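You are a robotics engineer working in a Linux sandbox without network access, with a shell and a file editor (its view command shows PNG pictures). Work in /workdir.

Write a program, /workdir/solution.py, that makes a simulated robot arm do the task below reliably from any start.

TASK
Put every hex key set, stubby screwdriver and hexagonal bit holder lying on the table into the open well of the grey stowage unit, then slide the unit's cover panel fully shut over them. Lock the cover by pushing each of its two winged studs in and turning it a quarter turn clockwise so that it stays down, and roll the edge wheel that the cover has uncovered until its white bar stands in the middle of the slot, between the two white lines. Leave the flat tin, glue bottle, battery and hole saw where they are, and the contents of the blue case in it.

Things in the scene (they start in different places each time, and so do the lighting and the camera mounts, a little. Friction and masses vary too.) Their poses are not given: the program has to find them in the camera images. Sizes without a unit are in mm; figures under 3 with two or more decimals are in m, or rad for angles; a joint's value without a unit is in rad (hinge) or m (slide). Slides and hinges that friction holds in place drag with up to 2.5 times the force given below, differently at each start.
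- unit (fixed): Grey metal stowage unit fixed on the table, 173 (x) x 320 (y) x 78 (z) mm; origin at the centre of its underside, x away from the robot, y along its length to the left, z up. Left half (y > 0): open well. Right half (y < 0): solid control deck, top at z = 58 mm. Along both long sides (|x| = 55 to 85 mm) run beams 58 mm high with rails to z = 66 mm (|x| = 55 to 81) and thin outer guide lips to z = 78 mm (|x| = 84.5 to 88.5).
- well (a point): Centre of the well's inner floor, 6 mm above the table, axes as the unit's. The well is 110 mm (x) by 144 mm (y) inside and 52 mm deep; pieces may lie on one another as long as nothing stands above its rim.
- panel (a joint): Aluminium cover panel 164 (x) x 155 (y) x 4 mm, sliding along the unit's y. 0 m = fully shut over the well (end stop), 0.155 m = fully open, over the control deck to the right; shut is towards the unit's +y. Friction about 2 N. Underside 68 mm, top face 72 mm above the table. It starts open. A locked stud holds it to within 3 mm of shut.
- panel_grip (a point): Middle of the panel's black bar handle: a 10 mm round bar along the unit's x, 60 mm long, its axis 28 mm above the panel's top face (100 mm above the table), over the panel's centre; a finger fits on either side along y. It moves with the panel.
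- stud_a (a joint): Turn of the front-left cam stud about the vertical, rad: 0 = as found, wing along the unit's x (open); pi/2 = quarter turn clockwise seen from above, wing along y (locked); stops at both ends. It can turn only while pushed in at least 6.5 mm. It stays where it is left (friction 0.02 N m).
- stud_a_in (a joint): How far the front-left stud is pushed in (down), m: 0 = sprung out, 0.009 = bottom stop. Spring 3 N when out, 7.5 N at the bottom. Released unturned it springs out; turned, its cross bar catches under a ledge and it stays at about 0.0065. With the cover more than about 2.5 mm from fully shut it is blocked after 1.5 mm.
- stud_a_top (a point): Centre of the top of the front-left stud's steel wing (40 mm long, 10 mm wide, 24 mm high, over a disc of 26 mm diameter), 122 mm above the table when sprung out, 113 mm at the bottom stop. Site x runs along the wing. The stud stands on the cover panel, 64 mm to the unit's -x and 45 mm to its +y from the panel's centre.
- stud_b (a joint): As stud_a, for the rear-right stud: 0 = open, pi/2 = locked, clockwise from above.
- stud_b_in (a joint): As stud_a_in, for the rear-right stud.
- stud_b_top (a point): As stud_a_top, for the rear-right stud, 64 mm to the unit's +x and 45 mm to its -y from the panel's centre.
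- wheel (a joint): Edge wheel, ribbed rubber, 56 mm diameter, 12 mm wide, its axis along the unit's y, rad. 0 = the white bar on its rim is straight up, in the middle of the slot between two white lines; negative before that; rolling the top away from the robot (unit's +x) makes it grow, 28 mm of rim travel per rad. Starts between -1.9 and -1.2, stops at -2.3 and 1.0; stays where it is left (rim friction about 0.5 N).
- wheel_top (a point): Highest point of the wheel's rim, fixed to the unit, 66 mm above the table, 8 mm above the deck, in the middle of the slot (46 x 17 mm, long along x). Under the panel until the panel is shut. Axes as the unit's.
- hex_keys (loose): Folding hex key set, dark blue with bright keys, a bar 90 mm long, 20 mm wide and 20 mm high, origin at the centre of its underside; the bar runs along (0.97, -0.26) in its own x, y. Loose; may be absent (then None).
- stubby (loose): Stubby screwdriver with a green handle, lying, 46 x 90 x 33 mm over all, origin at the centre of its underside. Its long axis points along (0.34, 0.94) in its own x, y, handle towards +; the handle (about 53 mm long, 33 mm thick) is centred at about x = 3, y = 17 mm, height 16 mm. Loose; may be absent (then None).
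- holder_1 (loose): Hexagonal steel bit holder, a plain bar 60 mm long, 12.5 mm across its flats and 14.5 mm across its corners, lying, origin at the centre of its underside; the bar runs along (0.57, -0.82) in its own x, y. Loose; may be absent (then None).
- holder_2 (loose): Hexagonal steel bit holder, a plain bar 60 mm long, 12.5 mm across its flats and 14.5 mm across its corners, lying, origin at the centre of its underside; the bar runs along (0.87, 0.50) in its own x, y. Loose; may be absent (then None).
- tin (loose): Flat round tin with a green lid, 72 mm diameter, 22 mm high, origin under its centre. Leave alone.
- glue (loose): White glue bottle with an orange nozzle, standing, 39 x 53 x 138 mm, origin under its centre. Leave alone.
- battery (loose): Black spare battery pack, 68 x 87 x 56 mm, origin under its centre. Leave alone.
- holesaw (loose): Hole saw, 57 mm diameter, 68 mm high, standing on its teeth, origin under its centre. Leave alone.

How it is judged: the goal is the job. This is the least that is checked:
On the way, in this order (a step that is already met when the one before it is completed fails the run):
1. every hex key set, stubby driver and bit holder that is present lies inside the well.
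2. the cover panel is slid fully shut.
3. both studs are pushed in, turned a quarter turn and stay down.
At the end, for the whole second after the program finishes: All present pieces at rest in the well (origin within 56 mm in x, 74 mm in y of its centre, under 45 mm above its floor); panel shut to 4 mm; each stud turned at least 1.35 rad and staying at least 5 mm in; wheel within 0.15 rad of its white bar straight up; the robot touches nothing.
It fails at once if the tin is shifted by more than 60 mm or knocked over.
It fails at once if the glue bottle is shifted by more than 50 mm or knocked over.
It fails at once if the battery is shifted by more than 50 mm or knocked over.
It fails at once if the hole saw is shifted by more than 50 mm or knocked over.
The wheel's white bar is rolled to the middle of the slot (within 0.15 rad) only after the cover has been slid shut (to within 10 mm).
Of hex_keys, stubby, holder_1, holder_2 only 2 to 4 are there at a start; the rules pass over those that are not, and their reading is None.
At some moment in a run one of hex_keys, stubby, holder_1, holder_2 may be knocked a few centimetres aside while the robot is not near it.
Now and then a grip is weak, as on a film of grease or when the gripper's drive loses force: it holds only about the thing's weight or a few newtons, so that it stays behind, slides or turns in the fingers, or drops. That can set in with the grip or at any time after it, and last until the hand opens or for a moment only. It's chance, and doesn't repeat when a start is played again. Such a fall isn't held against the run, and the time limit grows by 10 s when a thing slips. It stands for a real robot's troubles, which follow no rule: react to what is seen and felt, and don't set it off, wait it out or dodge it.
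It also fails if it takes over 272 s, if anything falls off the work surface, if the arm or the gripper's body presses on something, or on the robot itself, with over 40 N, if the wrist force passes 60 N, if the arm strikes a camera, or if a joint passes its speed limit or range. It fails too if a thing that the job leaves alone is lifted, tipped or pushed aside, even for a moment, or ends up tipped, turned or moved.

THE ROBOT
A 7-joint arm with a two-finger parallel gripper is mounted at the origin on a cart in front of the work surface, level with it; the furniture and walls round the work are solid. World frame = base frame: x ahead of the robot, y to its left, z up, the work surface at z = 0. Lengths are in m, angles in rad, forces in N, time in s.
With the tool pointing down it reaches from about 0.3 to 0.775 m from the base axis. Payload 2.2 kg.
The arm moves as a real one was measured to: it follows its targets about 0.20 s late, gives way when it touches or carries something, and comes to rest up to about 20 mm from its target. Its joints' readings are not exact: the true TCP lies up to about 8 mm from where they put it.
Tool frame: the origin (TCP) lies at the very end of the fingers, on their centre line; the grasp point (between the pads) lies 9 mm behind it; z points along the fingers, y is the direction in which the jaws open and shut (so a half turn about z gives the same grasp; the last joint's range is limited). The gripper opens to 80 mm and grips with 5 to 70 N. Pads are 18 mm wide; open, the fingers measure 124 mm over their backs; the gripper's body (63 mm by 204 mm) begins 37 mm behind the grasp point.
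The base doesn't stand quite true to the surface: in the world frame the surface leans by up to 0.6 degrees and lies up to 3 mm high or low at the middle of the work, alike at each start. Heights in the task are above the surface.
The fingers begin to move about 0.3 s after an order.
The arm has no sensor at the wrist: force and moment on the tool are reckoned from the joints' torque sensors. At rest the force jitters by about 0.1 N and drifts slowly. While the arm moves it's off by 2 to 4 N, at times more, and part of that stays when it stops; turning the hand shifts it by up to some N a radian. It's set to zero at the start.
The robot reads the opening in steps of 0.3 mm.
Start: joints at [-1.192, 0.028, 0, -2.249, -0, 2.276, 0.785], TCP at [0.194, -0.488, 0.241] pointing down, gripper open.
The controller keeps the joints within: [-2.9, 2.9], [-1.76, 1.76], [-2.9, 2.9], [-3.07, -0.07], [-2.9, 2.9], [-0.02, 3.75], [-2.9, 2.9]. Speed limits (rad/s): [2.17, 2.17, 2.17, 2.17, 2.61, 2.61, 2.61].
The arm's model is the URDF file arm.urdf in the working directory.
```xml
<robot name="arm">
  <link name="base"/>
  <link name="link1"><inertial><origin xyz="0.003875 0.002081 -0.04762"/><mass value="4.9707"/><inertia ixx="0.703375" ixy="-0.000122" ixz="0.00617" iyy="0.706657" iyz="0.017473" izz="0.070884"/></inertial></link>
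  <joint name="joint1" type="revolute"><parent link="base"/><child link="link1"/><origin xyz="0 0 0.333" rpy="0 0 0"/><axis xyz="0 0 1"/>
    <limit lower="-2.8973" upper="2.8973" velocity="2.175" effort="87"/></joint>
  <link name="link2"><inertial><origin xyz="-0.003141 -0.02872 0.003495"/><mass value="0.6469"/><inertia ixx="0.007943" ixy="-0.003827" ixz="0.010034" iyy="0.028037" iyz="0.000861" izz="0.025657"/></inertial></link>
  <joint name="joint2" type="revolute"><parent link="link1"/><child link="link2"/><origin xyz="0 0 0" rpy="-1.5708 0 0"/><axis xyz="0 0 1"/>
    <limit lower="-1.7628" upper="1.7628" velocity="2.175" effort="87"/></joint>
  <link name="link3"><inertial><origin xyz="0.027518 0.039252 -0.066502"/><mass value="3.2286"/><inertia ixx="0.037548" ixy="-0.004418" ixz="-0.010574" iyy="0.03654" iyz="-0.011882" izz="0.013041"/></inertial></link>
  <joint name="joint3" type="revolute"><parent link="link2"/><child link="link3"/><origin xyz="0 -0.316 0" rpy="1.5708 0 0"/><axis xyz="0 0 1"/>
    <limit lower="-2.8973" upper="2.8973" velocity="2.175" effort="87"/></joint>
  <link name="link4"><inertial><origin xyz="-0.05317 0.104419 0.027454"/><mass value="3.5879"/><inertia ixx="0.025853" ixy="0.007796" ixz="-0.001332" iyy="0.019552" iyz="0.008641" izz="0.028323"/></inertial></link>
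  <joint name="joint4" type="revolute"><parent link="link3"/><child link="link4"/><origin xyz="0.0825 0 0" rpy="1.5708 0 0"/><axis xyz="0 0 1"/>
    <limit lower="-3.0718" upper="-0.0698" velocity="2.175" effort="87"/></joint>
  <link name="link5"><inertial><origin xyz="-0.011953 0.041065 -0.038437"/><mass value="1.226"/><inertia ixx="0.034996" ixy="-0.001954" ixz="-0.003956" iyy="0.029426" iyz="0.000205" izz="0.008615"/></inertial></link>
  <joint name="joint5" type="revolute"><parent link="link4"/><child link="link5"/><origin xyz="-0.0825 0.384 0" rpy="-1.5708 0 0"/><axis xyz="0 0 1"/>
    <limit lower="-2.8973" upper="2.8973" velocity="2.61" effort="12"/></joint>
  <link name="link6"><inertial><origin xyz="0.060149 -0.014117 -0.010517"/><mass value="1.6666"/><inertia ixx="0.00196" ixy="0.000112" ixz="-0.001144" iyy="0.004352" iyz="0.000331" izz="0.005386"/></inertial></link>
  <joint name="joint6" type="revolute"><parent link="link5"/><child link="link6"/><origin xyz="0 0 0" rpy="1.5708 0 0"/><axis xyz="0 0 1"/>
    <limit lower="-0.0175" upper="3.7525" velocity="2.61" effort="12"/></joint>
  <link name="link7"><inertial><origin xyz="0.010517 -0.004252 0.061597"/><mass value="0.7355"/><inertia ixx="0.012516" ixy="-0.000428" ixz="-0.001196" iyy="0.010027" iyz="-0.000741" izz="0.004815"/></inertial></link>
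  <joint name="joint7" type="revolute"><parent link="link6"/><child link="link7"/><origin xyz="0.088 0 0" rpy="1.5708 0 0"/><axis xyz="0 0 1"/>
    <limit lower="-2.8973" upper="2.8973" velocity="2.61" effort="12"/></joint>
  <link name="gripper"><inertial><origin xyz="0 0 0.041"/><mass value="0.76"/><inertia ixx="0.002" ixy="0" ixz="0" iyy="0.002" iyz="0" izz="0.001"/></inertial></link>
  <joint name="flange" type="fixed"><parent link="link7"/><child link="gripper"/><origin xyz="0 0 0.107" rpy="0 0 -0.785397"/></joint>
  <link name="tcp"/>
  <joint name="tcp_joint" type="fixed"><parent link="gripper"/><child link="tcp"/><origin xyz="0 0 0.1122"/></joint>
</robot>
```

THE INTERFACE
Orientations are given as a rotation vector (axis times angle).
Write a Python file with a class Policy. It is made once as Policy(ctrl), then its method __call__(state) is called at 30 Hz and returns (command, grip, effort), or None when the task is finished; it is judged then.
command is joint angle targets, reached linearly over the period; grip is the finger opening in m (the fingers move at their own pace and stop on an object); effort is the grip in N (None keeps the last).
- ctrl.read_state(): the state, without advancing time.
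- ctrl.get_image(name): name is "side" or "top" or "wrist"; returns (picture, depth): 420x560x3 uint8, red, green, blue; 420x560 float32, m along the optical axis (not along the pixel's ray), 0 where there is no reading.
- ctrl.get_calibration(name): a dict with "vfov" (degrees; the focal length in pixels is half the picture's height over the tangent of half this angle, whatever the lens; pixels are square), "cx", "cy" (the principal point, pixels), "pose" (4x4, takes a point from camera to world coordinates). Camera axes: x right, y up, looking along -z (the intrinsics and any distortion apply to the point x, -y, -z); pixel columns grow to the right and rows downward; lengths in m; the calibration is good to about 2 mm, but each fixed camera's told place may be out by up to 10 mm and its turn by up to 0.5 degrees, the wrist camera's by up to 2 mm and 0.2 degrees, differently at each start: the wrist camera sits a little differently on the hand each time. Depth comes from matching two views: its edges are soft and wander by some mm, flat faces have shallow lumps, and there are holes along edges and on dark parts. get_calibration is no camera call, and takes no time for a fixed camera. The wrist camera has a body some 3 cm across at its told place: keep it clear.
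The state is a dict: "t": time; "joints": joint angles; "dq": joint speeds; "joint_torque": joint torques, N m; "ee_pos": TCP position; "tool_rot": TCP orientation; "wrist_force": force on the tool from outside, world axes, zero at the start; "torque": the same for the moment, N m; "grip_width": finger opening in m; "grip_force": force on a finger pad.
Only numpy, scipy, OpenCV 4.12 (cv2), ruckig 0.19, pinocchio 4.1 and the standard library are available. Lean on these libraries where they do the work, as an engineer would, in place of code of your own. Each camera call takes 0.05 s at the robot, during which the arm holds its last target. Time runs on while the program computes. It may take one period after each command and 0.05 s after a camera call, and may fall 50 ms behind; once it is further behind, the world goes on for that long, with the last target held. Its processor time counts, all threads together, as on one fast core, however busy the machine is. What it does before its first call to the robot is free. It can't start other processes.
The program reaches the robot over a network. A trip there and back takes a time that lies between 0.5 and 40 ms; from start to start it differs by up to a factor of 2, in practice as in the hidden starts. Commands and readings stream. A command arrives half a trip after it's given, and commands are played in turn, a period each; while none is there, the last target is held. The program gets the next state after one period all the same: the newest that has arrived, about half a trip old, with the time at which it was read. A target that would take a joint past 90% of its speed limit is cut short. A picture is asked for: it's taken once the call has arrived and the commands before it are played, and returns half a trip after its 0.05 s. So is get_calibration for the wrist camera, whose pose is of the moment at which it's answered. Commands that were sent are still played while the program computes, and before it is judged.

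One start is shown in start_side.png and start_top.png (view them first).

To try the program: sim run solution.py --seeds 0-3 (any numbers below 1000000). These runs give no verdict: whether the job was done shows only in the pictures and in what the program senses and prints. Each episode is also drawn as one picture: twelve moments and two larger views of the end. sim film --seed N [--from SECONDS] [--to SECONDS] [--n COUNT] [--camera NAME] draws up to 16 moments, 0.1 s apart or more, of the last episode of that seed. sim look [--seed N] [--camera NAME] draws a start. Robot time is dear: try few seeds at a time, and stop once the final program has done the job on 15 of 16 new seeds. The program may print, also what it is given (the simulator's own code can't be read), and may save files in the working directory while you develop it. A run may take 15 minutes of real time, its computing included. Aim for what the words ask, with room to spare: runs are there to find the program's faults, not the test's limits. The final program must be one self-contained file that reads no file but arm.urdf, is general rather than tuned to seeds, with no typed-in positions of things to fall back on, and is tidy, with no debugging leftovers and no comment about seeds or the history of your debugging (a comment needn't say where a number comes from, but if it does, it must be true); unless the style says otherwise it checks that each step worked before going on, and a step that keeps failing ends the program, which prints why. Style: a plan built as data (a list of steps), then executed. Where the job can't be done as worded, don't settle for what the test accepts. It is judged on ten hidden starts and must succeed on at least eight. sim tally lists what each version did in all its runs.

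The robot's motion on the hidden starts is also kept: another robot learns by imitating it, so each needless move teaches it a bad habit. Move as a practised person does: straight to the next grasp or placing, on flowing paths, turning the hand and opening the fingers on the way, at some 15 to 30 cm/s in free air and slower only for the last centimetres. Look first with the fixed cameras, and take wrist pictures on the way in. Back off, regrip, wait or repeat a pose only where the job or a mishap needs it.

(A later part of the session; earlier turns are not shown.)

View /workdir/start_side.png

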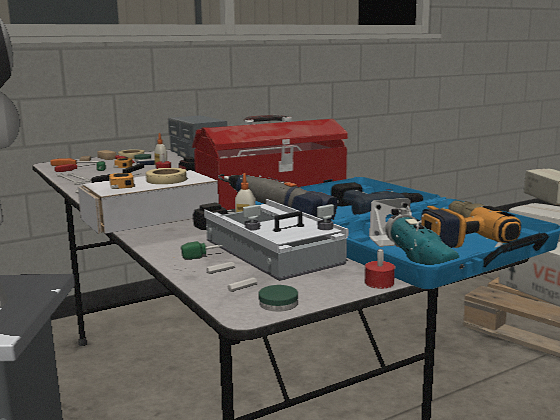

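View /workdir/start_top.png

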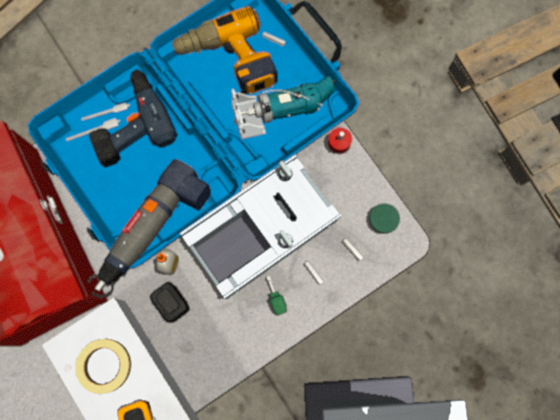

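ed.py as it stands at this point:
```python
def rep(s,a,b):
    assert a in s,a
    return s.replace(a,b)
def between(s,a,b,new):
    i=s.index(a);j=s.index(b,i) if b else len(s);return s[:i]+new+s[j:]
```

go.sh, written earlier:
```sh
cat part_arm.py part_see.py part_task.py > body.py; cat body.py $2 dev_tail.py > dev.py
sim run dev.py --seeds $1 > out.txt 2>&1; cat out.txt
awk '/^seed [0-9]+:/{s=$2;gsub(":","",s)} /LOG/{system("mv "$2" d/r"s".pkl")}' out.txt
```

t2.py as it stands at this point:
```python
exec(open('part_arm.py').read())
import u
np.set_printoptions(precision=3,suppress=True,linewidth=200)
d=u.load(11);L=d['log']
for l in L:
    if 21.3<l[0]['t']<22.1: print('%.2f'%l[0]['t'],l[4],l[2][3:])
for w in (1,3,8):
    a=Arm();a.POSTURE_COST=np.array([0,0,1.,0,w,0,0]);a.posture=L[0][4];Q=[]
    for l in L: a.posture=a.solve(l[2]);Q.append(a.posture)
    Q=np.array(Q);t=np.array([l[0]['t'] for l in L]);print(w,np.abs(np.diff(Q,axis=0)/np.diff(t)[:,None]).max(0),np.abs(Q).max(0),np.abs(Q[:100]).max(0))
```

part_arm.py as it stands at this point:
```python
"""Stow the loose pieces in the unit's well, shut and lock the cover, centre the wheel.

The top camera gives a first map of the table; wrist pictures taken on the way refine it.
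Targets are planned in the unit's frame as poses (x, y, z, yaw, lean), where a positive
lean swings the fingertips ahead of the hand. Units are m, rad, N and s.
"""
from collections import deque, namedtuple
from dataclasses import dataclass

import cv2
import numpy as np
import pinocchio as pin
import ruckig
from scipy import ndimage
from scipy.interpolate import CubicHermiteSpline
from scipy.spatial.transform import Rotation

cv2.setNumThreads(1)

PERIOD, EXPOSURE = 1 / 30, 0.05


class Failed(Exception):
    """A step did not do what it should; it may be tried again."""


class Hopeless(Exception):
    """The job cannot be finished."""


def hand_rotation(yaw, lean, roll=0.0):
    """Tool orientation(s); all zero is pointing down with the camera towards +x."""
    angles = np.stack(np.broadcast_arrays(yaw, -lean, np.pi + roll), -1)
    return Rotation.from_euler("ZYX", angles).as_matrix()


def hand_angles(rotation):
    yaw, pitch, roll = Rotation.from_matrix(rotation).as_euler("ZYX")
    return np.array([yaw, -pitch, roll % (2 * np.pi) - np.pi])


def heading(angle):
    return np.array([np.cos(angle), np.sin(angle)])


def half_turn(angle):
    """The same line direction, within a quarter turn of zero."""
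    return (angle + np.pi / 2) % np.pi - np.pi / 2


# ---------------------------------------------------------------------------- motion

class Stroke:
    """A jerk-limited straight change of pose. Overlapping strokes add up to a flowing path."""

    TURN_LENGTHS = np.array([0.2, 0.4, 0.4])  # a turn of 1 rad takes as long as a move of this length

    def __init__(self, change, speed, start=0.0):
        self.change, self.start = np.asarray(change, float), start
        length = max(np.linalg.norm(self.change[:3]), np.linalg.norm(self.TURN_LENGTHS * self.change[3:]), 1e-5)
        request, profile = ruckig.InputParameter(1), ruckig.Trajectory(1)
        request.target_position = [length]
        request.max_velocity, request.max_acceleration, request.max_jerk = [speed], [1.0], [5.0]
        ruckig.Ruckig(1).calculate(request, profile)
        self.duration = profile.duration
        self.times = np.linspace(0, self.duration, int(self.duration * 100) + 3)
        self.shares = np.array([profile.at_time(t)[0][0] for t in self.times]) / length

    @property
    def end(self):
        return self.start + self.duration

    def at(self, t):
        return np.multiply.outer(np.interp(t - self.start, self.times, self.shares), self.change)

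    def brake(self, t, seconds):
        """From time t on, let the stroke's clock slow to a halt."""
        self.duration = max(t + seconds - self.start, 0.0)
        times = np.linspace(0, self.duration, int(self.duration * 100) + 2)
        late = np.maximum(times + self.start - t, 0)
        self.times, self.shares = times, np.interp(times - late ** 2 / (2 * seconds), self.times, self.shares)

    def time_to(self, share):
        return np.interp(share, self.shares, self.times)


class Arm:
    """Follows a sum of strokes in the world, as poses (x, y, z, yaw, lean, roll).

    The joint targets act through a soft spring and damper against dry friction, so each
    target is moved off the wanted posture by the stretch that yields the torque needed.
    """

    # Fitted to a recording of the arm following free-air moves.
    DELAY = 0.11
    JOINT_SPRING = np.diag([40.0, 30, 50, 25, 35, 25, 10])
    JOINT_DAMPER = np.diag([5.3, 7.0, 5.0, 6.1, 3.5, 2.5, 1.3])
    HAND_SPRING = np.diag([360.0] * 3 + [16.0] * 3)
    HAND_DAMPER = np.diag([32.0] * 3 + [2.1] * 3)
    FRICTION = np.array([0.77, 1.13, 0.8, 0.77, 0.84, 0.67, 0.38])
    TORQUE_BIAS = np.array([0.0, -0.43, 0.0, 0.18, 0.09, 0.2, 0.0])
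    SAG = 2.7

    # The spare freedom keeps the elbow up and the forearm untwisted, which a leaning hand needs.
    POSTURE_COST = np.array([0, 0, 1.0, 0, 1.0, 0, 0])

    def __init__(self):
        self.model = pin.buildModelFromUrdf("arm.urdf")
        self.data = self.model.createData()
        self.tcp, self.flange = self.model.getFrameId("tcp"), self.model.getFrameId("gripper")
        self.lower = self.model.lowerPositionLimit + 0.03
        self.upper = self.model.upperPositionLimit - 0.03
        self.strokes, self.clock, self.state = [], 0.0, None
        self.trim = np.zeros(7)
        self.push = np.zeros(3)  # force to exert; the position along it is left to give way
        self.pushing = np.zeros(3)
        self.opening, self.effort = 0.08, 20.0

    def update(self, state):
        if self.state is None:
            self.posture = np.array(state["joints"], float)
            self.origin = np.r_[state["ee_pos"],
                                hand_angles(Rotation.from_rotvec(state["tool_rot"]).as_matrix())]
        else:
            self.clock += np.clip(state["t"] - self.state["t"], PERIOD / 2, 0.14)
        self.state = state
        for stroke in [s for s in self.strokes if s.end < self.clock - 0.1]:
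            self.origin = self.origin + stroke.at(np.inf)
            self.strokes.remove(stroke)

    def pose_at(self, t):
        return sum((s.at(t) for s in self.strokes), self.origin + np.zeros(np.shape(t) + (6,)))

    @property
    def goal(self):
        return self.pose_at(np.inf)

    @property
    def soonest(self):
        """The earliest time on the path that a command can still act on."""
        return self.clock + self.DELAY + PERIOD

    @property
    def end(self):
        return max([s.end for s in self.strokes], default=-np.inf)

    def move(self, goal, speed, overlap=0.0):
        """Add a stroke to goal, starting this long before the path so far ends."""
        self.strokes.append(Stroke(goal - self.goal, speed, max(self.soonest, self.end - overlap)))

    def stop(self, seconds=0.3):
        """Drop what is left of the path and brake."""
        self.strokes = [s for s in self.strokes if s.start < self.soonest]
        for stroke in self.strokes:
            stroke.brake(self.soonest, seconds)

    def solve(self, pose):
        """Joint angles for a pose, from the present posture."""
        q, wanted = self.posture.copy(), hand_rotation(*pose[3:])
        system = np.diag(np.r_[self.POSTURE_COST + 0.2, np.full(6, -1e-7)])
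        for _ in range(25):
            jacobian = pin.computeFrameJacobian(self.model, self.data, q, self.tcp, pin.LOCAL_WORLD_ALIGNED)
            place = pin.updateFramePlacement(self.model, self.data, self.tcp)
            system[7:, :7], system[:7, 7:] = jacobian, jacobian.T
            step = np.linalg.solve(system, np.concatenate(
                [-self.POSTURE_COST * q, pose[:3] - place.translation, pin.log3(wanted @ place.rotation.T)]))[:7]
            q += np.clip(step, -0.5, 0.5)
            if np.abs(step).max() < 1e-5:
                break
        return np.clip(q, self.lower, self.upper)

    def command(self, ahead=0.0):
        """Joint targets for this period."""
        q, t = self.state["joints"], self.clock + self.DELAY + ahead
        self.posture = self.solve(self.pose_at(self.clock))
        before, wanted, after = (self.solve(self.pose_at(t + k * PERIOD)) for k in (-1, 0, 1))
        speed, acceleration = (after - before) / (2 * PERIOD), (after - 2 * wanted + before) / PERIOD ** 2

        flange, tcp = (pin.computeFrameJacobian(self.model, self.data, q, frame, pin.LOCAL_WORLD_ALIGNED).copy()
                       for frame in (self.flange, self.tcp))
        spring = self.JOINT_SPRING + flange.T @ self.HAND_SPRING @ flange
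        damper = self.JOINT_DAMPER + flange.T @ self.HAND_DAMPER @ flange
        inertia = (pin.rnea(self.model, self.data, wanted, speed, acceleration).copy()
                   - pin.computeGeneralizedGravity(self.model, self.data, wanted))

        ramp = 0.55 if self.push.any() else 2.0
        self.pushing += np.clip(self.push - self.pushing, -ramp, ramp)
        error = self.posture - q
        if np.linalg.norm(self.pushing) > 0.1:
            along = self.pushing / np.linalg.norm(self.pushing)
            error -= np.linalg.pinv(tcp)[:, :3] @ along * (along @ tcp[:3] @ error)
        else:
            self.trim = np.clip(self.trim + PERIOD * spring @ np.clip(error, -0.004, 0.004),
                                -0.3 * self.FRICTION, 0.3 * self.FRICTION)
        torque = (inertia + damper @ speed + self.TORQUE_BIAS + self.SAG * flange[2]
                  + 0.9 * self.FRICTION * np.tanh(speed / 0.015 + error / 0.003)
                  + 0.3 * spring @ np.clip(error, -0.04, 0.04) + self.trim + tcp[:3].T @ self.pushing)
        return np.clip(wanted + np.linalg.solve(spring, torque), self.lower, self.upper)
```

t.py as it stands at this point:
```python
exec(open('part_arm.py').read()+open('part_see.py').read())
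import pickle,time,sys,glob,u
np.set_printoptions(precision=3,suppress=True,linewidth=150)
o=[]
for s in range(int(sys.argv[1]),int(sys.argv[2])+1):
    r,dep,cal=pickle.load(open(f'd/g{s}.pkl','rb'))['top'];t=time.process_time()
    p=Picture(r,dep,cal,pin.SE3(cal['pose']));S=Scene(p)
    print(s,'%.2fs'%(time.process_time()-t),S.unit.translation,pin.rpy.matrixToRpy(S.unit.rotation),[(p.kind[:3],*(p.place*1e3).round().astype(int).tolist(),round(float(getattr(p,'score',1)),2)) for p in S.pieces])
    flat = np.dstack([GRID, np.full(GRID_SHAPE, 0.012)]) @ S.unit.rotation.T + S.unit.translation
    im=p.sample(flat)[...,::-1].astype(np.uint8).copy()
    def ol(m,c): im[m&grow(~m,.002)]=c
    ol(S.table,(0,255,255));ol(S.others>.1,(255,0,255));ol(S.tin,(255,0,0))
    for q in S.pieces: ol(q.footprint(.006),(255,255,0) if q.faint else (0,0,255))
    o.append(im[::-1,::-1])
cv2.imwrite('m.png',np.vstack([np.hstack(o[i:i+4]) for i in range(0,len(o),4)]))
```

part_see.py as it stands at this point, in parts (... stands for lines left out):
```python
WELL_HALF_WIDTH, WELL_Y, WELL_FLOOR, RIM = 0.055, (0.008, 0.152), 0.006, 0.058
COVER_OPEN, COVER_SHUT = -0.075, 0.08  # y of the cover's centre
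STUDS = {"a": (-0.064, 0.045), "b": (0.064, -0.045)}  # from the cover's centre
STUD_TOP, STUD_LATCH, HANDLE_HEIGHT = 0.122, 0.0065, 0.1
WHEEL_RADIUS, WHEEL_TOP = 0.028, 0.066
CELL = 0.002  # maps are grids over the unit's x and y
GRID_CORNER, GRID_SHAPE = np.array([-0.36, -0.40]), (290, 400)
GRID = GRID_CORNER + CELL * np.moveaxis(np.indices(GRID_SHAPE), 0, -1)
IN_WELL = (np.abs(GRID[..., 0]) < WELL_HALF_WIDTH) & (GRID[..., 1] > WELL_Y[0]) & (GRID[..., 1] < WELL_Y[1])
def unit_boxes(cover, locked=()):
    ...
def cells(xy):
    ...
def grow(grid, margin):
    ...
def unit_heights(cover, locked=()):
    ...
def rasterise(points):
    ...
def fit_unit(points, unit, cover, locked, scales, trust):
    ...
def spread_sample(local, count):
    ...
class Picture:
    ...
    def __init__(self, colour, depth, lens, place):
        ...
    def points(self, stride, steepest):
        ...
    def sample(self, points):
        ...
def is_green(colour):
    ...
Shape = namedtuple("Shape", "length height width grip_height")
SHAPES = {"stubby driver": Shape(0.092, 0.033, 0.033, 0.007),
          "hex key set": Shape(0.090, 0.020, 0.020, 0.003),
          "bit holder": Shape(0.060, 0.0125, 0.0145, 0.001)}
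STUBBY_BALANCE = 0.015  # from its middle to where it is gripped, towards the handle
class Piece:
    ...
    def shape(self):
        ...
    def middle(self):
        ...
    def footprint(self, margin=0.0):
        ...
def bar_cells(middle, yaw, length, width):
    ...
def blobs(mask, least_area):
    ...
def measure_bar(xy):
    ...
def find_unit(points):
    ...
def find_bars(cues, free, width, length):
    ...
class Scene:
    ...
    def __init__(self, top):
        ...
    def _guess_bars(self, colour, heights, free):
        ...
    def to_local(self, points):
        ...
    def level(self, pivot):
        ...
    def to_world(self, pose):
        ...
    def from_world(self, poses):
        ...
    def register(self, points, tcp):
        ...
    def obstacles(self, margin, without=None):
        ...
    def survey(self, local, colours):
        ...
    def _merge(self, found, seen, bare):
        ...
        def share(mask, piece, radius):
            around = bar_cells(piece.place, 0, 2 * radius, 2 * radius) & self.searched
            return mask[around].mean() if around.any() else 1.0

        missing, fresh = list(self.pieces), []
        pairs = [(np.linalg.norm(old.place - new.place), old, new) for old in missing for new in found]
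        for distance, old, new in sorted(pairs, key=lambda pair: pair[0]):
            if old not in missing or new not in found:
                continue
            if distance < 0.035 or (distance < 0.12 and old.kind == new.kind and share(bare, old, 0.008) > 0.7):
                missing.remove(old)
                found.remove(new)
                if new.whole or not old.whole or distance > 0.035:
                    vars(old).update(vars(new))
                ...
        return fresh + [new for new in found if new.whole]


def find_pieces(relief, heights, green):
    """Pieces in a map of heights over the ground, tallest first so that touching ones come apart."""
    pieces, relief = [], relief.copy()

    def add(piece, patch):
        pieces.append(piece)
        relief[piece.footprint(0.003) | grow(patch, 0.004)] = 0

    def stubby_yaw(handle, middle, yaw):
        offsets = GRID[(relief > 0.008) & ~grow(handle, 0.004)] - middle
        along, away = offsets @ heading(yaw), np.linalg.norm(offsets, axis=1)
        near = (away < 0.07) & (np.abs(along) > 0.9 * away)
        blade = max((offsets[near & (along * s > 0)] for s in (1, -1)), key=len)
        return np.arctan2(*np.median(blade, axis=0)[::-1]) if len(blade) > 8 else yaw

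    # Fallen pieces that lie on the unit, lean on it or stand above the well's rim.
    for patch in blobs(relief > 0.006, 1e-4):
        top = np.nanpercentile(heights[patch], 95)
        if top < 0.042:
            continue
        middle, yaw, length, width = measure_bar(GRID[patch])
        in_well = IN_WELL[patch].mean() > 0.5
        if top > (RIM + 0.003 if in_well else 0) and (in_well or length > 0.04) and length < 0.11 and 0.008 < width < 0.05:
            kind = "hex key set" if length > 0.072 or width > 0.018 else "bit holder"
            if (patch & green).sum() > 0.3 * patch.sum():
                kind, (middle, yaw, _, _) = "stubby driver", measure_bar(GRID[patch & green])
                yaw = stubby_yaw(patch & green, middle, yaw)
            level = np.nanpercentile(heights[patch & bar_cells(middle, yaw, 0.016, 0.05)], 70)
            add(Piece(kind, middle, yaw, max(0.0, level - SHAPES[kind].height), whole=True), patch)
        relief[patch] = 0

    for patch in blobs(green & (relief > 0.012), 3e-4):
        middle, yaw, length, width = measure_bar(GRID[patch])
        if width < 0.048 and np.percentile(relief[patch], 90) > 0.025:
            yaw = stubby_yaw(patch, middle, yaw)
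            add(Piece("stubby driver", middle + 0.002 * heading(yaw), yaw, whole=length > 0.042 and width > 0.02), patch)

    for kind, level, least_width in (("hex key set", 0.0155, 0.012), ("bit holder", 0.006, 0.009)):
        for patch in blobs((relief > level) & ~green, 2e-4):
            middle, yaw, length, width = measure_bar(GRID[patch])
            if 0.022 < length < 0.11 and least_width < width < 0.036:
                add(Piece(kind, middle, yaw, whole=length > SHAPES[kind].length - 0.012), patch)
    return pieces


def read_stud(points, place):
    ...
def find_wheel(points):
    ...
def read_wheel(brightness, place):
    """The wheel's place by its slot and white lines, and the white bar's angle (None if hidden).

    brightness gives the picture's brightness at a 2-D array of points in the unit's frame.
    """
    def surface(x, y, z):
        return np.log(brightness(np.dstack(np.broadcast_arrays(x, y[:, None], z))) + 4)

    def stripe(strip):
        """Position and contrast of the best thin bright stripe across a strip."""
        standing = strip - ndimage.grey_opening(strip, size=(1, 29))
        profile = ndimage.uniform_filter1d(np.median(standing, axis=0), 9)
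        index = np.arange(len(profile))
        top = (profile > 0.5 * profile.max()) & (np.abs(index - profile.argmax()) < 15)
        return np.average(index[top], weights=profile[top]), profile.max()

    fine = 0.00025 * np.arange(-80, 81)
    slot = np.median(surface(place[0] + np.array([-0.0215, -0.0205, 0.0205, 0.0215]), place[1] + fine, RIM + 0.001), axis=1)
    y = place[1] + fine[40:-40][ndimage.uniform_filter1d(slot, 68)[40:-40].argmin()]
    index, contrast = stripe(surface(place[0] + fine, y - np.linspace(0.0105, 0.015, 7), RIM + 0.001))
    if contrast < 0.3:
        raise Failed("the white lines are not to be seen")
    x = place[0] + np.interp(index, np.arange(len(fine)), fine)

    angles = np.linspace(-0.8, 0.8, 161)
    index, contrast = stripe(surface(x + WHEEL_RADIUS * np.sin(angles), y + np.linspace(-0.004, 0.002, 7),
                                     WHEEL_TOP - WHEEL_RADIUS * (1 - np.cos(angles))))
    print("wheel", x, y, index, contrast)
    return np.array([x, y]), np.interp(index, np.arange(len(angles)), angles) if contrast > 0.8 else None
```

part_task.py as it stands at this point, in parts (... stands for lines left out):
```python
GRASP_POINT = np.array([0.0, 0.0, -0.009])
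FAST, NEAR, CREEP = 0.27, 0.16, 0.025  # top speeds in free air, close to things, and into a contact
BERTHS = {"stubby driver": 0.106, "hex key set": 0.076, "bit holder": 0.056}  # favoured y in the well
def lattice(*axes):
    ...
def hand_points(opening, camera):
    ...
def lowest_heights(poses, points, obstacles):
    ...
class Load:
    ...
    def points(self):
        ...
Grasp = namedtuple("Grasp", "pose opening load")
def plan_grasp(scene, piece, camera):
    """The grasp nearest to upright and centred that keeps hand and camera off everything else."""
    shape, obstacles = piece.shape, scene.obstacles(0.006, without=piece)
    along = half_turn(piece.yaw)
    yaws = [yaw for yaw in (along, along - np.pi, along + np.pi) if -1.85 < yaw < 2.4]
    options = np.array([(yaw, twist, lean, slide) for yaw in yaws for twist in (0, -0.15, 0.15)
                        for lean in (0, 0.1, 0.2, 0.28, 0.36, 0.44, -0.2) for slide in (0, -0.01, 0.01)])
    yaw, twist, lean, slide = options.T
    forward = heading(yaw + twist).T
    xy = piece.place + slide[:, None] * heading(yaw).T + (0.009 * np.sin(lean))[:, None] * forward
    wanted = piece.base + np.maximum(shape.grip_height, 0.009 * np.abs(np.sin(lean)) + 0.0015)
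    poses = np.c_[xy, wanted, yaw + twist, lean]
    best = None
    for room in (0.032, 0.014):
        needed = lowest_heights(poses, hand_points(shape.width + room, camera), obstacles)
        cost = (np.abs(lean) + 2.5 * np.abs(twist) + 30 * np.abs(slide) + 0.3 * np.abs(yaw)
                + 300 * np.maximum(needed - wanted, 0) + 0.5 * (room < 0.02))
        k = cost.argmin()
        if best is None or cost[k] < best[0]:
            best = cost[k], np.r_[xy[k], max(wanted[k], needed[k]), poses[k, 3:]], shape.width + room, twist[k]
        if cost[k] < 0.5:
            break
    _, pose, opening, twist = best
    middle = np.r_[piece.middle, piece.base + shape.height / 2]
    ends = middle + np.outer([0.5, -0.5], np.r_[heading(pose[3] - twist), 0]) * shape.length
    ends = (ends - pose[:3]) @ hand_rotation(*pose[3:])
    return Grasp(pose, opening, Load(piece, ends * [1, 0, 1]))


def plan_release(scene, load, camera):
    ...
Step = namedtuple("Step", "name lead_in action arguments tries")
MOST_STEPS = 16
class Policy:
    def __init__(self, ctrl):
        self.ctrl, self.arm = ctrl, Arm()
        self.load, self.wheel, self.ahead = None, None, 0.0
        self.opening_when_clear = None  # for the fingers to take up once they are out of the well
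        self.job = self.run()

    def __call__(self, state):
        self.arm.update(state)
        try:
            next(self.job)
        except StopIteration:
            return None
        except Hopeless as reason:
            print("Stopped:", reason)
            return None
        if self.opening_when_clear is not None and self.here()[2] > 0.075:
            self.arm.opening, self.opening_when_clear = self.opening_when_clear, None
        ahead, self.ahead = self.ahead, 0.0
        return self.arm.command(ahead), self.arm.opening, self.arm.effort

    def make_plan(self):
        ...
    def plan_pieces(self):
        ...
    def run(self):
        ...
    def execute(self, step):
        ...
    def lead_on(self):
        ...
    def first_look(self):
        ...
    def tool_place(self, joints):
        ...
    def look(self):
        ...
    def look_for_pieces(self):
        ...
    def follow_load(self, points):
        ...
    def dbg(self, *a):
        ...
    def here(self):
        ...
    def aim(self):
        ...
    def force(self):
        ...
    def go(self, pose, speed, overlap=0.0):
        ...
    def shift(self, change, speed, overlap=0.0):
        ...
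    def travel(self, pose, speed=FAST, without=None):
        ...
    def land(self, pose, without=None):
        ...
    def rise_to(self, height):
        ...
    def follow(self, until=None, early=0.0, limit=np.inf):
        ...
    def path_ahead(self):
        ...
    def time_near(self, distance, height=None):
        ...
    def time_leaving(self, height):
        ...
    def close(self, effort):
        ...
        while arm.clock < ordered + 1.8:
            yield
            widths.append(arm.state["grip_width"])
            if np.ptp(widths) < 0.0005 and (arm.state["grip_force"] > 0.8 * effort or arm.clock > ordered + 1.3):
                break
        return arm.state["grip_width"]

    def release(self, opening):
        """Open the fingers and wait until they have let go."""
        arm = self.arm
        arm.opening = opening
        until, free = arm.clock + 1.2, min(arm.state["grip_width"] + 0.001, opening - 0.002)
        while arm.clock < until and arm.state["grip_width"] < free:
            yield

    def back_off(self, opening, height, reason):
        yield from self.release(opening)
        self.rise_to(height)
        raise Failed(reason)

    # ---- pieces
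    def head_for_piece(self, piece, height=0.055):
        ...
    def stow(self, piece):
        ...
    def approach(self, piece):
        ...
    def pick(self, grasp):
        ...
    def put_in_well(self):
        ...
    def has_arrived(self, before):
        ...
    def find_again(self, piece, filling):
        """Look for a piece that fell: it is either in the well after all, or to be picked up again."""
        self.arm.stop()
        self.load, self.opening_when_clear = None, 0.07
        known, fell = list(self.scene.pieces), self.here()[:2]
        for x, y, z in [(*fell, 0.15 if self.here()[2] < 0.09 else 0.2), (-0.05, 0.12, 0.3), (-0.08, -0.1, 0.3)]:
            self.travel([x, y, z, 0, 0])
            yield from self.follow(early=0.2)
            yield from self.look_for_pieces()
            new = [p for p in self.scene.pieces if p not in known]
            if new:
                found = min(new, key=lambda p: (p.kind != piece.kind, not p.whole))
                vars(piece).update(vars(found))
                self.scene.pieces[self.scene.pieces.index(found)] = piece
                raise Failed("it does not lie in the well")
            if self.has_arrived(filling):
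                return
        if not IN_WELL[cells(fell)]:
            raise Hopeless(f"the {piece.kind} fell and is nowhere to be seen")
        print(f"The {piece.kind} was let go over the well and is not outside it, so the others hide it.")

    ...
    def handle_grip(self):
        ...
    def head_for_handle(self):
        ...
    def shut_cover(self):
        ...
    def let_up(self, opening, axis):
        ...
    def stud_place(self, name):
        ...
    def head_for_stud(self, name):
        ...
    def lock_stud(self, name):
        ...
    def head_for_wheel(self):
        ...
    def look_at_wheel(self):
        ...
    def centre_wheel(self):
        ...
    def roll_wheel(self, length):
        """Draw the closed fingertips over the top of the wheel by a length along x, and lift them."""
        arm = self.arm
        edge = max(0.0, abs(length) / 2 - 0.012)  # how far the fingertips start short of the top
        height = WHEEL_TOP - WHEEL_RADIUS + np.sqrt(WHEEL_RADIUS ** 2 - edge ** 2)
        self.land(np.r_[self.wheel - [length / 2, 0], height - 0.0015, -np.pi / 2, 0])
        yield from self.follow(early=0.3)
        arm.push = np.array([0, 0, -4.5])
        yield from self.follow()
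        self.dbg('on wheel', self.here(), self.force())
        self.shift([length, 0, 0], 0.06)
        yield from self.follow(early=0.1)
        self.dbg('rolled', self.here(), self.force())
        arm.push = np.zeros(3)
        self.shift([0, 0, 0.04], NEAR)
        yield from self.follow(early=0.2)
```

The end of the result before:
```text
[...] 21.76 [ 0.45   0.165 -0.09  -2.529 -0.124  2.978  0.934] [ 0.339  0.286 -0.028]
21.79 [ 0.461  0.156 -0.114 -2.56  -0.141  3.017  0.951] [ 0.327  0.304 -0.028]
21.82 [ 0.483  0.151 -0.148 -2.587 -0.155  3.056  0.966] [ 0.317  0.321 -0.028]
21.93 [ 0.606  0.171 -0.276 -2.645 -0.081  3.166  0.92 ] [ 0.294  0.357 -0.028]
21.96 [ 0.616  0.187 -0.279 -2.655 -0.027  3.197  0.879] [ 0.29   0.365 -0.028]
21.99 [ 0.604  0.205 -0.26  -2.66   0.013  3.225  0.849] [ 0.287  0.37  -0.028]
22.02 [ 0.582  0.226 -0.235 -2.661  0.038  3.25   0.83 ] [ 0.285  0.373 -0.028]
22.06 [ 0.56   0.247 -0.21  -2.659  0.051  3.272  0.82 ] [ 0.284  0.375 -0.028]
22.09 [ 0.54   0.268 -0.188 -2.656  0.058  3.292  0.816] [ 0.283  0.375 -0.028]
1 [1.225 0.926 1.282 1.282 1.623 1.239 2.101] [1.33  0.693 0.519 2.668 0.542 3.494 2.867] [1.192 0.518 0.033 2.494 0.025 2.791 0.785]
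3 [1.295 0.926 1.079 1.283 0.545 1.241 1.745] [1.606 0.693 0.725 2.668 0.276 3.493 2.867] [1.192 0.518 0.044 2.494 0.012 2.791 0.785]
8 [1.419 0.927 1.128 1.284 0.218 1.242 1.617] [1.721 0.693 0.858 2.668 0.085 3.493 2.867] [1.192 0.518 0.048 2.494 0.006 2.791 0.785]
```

```bash
cd /workdir; python3 - <<'E'
from ed import *
s=open('part_arm.py').read()
s=rep(s,"np.array([0, 0, 1.0, 0, 1.0, 0, 0])\n","np.array([0, 0, 1.0, 0, 3.0, 0, 0])\n    SLACK = np.array([1e-7, 1e-7, 1e-7, 0.02, 0.02, 1e-7])  # a little tilt is given up near singular postures\n")
s=rep(s,"np.full(6, -1e-7)","-self.SLACK")
open('part_arm.py','w').write(s)

s=open('part_see.py').read()
s=rep(s,"""                if new.whole or not old.whole or distance > 0.035:
""","""                old.faint = False
                if new.whole or distance > 0.035:
""")
s=rep(s,"""        for patch in blobs((relief > level)""","""        for patch in blobs((relief > level)""")
s=rep(s,"""    def add(piece, patch):
""","""    def add(piece, patch):
        piece.yaw *= piece.whole  # a part of a piece does not tell its direction
""")
s=rep(s,'    print("wheel", x, y, index, contrast)\n','')
open('part_see.py','w').write(s)

s=open('part_task.py').read()
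s=rep(s,"""    yaws = [yaw for yaw in (along, along - np.pi, along + np.pi) if -1.85 < yaw < 2.4]
""","""    x, y, _ = scene.upright.act(np.r_[piece.place, 0])
    last_joint = np.pi / 4 + np.arctan2(y, x) - scene.yaw  # at a yaw of zero
    yaws = [yaw for yaw in (along, along - np.pi, along + np.pi) if abs(last_joint - yaw) < 2.45 and abs(yaw) < 2.6]
""")
s=rep(s,"if self.opening_when_clear is not None and self.here()[2] > 0.075:","if self.opening_when_clear is not None and self.here()[2] > self.clear_height:")
s=rep(s,"        self.opening_when_clear = None  # for the fingers to take up once they are out of the well\n","        # The fingers take up their next opening only once they are clear of what they let go.\n        self.opening_when_clear, self.clear_height = None, 0.0\n")
s=rep(s,'''    def release(self, opening):
        """Open the fingers and wait until they have let go."""
        arm = self.arm
        arm.opening = opening
        until, free = arm.clock + 1.2, min(arm.state["grip_width"] + 0.001, opening - 0.002)
        while arm.clock < until and arm.state["grip_width"] < free:
            yield
''','''    def release(self, opening):
        """Open the fingers and wait until they have let go."""
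        arm = self.arm
        arm.opening = opening
        until, free = arm.clock + 1.2, min(arm.state["grip_width"] + 0.003, opening - 0.002)
        while arm.clock < until and arm.state["grip_width"] < free:
            yield
        self.clear_height = self.here()[2] + 0.025
''')
s=rep(s,"""        self.load, self.opening_when_clear = None, 0.07
""","""        self.load, self.opening_when_clear, self.clear_height = None, 0.07, 0.06
""")
s=rep(s,"height - 0.0015, -np.pi / 2","height, -np.pi / 2").replace("[0, 0, -4.5]","[0, 0, -4.0]")
s=rep(s,"self.shift([length, 0, 0], 0.06)","self.shift([length + np.copysign(0.001, length), 0, 0], 0.06)  # the arm's friction takes up a millimetre")
open('part_task.py','w').write(s)
E
python3 t2.py | tail -3; sh go.sh 20-23 | cut -c1-170
```

```text
1 [0.813 0.929 0.742 1.282 0.87  1.238 2.043] [1.258 0.693 0.453 2.668 0.517 3.494 2.867] [1.192 0.518 0.032 2.494 0.023 2.79  0.785]
3 [1.171 0.93  0.906 1.283 0.293 1.239 1.727] [1.56  0.693 0.687 2.668 0.279 3.494 2.867] [1.192 0.518 0.041 2.494 0.011 2.791 0.785]
8 [1.35  0.93  1.057 1.283 0.112 1.24  1.602] [1.683 0.693 0.825 2.668 0.09  3.494 2.867] [1.192 0.518 0.045 2.494 0.006 2.791 0.785]
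seed 20: ran (43.93 s, 0.54 s of it while the program computed)
  peaks (forces smoothed over 0.04 s; joint_speed as a share of its limit): {'wrist_N': 19.73, 'joint_speed': 0.81}
  printed:
    LOG d/r_179921698732641.pkl
    4.6 grasp ('stubby driver', array([-0.1699,  0.2159]), 0.05, 0.0) [-0.1699  0.2159  0.007   0.0459  0.    ] 0.065
    5.8 closed 0.032 [ 0.0001 -0.0001 -0.0002] [-8.0704 -4.125   1.6587]
    7.0 load tip [ 0.059   0.     -0.0063] planned [ 0.061   0.     -0.0095]
    7.1 release [-0.015  0.11   0.03   0.     0.   ]
    7.9 released [-0.0001  0.0002 -0.0004] [-6.793  -4.2166  1.4258]
    8.7 new area 1540
    9.4 grasp ('bit holder', array([-0.1521, -0.0077]), -0.11, 0.0) [-0.1503 -0.0079  0.0033 -0.1054  0.2   ] 0.0465
    11.0 closed 0.0128 [ 0.0002 -0.0005 -0.    ] [-8.3391 -3.563  -1.0426]
    12.3 load tip [0.0289 0.     0.0036] planned [0.0282 0.     0.0027]
    12.3 release [0.0012 0.056  0.031  0.     0.    ]
    13.2 released [-0.0002 -0.0004  0.0003] [-8.8244 -3.3889  0.5414]
    14.0 new area 824
    14.8 look again ('hex key set', array([-0.11  , -0.1012]), -0.0, 0.0)
    15.6 look again ('hex key set', array([-0.11  , -0.1012]), -0.0, 0.0)
    16.6 grasp ('hex key set', array([-0.143 , -0.0985]), -0.03, 0.0) [-0.1421 -0.0985  0.003  -0.0346  0.1   ] 0.052
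    19.1 closed 0.0196 [ 0.0002  0.0001 -0.0003] [-6.929  -3.834   0.9859]
    20.9 load tip [ 0.0448  0.     -0.0033] planned [ 0.0446  0.     -0.0026]
    20.9 release [0.0002 0.074  0.0352 0.     0.    ]
    21.7 released [-0.0002 -0.0007 -0.0006] [-8.3686 -3.9482  0.428 ]
    22.5 new area 2520
    24.1 handle 0.0095 [-0.0003 -0.0739  0.0915] -0.0743
    25.8 slid 0.1559 -10.8006
    27.2 stud a [0.0011 0.0029] 0.0307 0.0 cover 0.08
    28.8 pushed 0.0098 0.0086 [-6.5509 -2.5329  7.8772]
    30.3 turned 0.0096 [-7.3823 -0.0157 18.6985] [-0.9778  1.3775 -0.0858] 0.0098
    31.5 stud a 1.6042 0.0065
    32.8 stud b [ 0.0014 -0.0011] -0.0024 0.0 cover 0.0771
    34.3 pushed 0.0098 0.0083 [-7.2008 -4.2562  7.0437]
    35.8 turned 0.0098 [-7.7114 -0.0422 18.5351] [-0.8402  1.6699 -0.0208] 0.0098
    37.0 stud b 1.5601 0.0064
    37.5 wheel [ 0.0001 -0.0823] None
    38.5 on wheel [-0.021  -0.0819  0.0638] [-1.8999  1.1451  3.9034]
    39.5 rolled [ 0.0193 -0.0821  0.0653] [-1.8783  1.4642  2.5347]
    40.3 wheel [ 0.0002 -0.0813] -0.0752
    41.5 on wheel [-0.0023 -0.0813  0.0651] [-0.5556  1.6871  2.5106]
    41.8 rolled [-0.0008 -0.0814  0.0651] [-0.6107  1.7915  3.6759]
    42.6 wheel [ 0.0002 -0.081 ] -0.0054
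    Done.
seed 21: ran (35.06 s, 0.6 s of it while the program computed)
  peaks (forces smoothed over 0.04 s; joint_speed as a share of its limit): {'wrist_N': 19.68, 'joint_speed': 0.69}
  printed:
    LOG d/r_179921698805244.pkl
    4.0 grasp ('stubby driver', array([-0.1623, -0.0801]), 0.26, 0.0) [-0.1614 -0.0798  0.007   0.2557  0.1   ] 0.065
    5.2 closed 0.032 [ 0.0001 -0.     -0.0002] [0.2013 1.6756 0.6405]
    6.9 load tip [ 0.0608  0.     -0.0015] planned [ 0.0607  0.     -0.0035]
    7.0 release [-0.015  0.107  0.031  0.     0.   ]
    7.8 released [-0.     -0.0007 -0.0001] [-0.4817  1.5734  0.775 ]
    8.7 new area 1568
    9.3 grasp ('hex key set', array([-0.1447,  0.1401]), -0.03, 0.0) [-0.1438  0.14    0.0032 -0.0269  0.1   ] 0.052
    10.6 closed 0.0196 [ 0.0002 -0.0001  0.0002] [ 0.2148  1.086  -0.5597]
    12.2 load tip [ 0.0437  0.     -0.0037] planned [ 0.0446  0.     -0.0024]
    12.2 release [0.0002 0.059  0.031  0.     0.    ]
    13.1 released [-0.0002 -0.0005 -0.0005] [-0.6608  1.1112  0.5007]
    13.9 new area 1624
    15.4 handle 0.0095 [-0.0003 -0.0714  0.0916] -0.0704
    17.1 slid 0.1504 -6.4106
    18.6 stud a [0.0004 0.0024] 0.0291 -0.0003 cover 0.0796
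    20.1 pushed 0.0098 0.0086 [0.3386 1.6731 7.1419]
    21.6 turned 0.0096 [-5.9364 -0.0704 18.78  ] [-1.0389  1.3195 -0.0677] 0.0098
    22.8 stud a 1.5852 0.0062
    23.9 stud b [ 0.0013 -0.0016] -0.0048 -0.0003 cover 0.08
    25.4 pushed 0.0098 0.0083 [-0.2416  1.8042  6.5954]
    26.9 turned 0.0098 [-5.3918 -0.1483 17.0125] [-0.7248  1.3983 -0.172 ] 0.0098
    28.1 stud b 1.562 0.0062
    28.7 wheel [ 0.     -0.0805] None
    29.6 on wheel [-0.0205 -0.0801  0.0652] [0.0987 0.263  4.8617]
    30.6 rolled [ 0.0189 -0.0799  0.0662] [0.6166 0.9601 5.5949]
    31.3 wheel [-0.0001 -0.0808] -0.1703
    32.5 on wheel [-0.0035 -0.0808  0.0658] [2.3477 0.5769 1.4469]
    32.9 rolled [ 0.0001 -0.0808  0.0657] [0.5447 0.5376 5.4158]
    33.7 wheel [ 0.    -0.081] 0.0085
    Done.
seed 22: ran (46.76 s, 0.39 s of it while the program computed)
  peaks (forces smoothed over 0.04 s; joint_speed as a share of its limit): {'wrist_N': 21.4, 'joint_speed': 0.61}
  printed:
    LOG d/r_179921698809452.pkl
    3.5 grasp ('stubby driver', array([-0.1791, -0.2774]), 0.11, 0.0) [-0.1791 -0.2774  0.007   0.1143  0.    ] 0.065
    4.7 closed 0.032 [-0.0001 -0.     -0.0003] [ 2.6354 -2.3211  2.1806]
    6.8 load tip [ 0.0613  0.     -0.0076] planned [ 0.061  -0.     -0.0095]
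    6.8 release [-0.015  0.107  0.031  0.     0.   ]
    7.7 released [ 0.0003 -0.0002 -0.0002] [ 2.2565 -0.7585  0.2359]
    8.5 new area 1564
    9.7 grasp ('bit holder', array([-0.1559, -0.1584]), -0.03, 0.0) [-0.1541 -0.1584  0.0033 -0.0257  0.2   ] 0.0465
    10.9 closed 0.0128 [0.0006 0.0008 0.0001] [ 3.5287 -2.1581  2.1914]
    12.4 load tip [0.0289 0.     0.0026] planned [ 0.0282 -0.      0.0027]
    12.5 release [0.0012 0.056  0.031  0.     0.    ]
    13.3 released [-0.0001 -0.001   0.    ] [ 1.3317 -0.9975  0.9393]
    14.1 new area 880
    14.8 grasp ('bit holder', array([-0.1527, -0.0585]), 0.21, 0.0) [-0.1509 -0.0581  0.0033  0.21    0.2   ] 0.0465
    16.1 closed 0.0128 [0.0004 0.     0.0002] [ 1.9103 -1.7606  0.5427]
    17.5 load tip [0.0268 0.     0.0028] planned [0.0282 0.     0.0027]
    17.5 release [0.0012 0.041  0.034  0.     0.    ]
    18.3 released [-0.0004 -0.0001  0.    ] [ 3.3372 -2.3519  1.4844]
    19.3 new area 984
    19.9 grasp ('hex key set', array([-0.1504,  0.0508]), -0.3, 0.0) [-0.1487  0.0503  0.0033 -0.3011  0.2   ] 0.052
    21.2 closed 0.0196 [ 0.0002 -0.0001  0.0001] [ 1.9198 -2.5464  0.5781]
    22.5 load tip [0.0428 0.     0.0001] planned [0.0437 0.     0.002 ]
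    22.5 release [0.0004 0.053  0.031  0.     0.    ]
    23.4 released [-0.0002  0.0002 -0.0005] [ 1.5514 -0.7128  1.3661]
    24.2 new area 2420
    26.6 handle 0.0003 [ 0.0012 -0.0826  0.1061] -0.075
    Try 1 to shut the cover: the fingers missed the handle
    28.3 handle 0.0095 [ 0.0003 -0.0639  0.0923] -0.06
    30.0 slid 0.1414 -8.0083
    31.6 stud a [ 0.0011 -0.0017] 0.0327 -0.0003 cover 0.0799
    33.1 pushed 0.0098 0.0085 [ 3.3472 -2.1281  7.4706]
    34.7 turned 0.0096 [-5.2056 -2.2662 17.1814] [-1.0064  0.6559 -0.283 ] 0.0098
    35.8 stud a 1.5931 0.0062
    37.0 stud b [ 0.0017 -0.0014] -0.0072 -0.0003 cover 0.0588
    38.5 pushed 0.0098 0.0084 [ 2.7172 -1.8433  6.9237]
    40.1 turned 0.0096 [ 1.3504 -0.6069 11.1217] [ 0.1291 -0.5555 -0.1556] 0.0098
    41.2 stud b 1.5785 0.0062
    41.7 wheel [ 0.0001 -0.1008] None
    42.9 on wheel [-0.0199 -0.1012  0.0664] [-2.6824 -0.1081  5.8121]
    43.9 rolled [ 0.0193 -0.101   0.0675] [-0.5165  0.8279  4.4269]
    Try 1 to centre the wheel: the white lines are not to be seen
    Try 2 to centre the wheel: the white lines are not to be seen
    Try 3 to centre the wheel: the white lines are not to be seen
    Stopped: could not centre the wheel in 3 tries
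seed 23: ran (37.48 s, 0.71 s of it while the program computed)
  peaks (forces smoothed over 0.04 s; joint_speed as a share of its limit): {'wrist_N': 17.42, 'joint_speed': 0.68}
  printed:
    LOG d/r_179921698808214.pkl
    3.9 grasp ('hex key set', array([-0.1516, -0.2085]), 0.11, 0.0) [-0.1516 -0.2085  0.003   0.1086  0.    ] 0.052
    5.1 closed 0.0196 [-0.0001 -0.0001 -0.0002] [-6.4715  9.3418  0.5636]
    6.8 load tip [ 0.0455  0.     -0.0088] planned [ 0.045  0.    -0.007]
    6.9 release [-0.     0.077  0.031  0.     0.   ]
    7.7 released [-0.0001 -0.0006 -0.0005] [-5.1194  8.8753  1.0475]
    8.6 new area 1608
    9.4 grasp ('stubby driver', array([-0.173 ,  0.0012]), -0.12, 0.0) [-0.173   0.0012  0.007  -0.1153  0.    ] 0.065
    10.6 closed 0.032 [ 0.0004 -0.0003  0.0003] [-3.2303  8.3382  1.1453]
    12.0 load tip [ 0.062   0.     -0.0071] planned [ 0.061  -0.     -0.0095]
    12.0 release [-0.015  0.107  0.031  0.     0.   ]
    12.8 released [-0.0001 -0.0006 -0.0001] [-5.1815  9.5439 -0.6575]
    13.6 new area 1648
    14.6 grasp ('bit holder', array([-0.1408, -0.1066]), -0.05, 0.0) [-0.1399 -0.1067  0.0024 -0.0484  0.1   ] 0.0465
    15.8 closed 0.0128 [ 0.0002  0.0004 -0.    ] [-5.2124  9.8196  0.4123]
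    17.2 load tip [ 0.0312  0.     -0.0009] planned [ 0.0293  0.     -0.0009]
    17.3 release [0.0005 0.041  0.044  0.     0.    ]
    18.0 released [-0.0005 -0.0007 -0.0002] [-6.2356  9.5421 -0.7245]
    18.8 new area 920
    20.2 handle 0.0095 [-0.0006 -0.0743  0.0913] -0.0739
    21.9 slid 0.1549 -10.5327
    23.4 stud a [0.0005 0.0023] 0.0158 -0.0003 cover 0.0799
    24.9 pushed 0.0098 0.0086 [-3.8862 10.6836  7.2338]
    26.5 turned 0.0096 [-5.3064  1.2554 16.8661] [-0.7232  0.8456  0.3156] 0.0098
    27.6 stud a 1.6036 0.0062
    28.7 stud b [ 0.0009 -0.0018] -0.0005 -0.0003 cover 0.0798
    30.2 pushed 0.0098 0.0083 [-4.7122  9.2046  7.0175]
    31.7 turned 0.0097 [-2.5965  1.5604 12.8285] [-0.2116  0.5046  0.2805] 0.0098
    32.9 stud b 1.5819 0.0062
    33.4 wheel [ 0.0002 -0.08  ] None
    34.4 on wheel [-0.0209 -0.0794  0.0637] [-1.0724  3.5132  4.2726]
    35.4 rolled [ 0.0197 -0.0796  0.0651] [-0.6113  3.2634  4.0052]
    36.1 wheel [ 0.    -0.081] -0.0114
    Done.
seed 20 drawn, picture: /workdir/pics/film_28_20.png
seed 21 drawn, picture: /workdir/pics/film_28_21.png
seed 22 drawn, picture: /workdir/pics/film_28_22.png
seed 23 drawn, picture: /workdir/pics/film_28_23.png
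4 run
```

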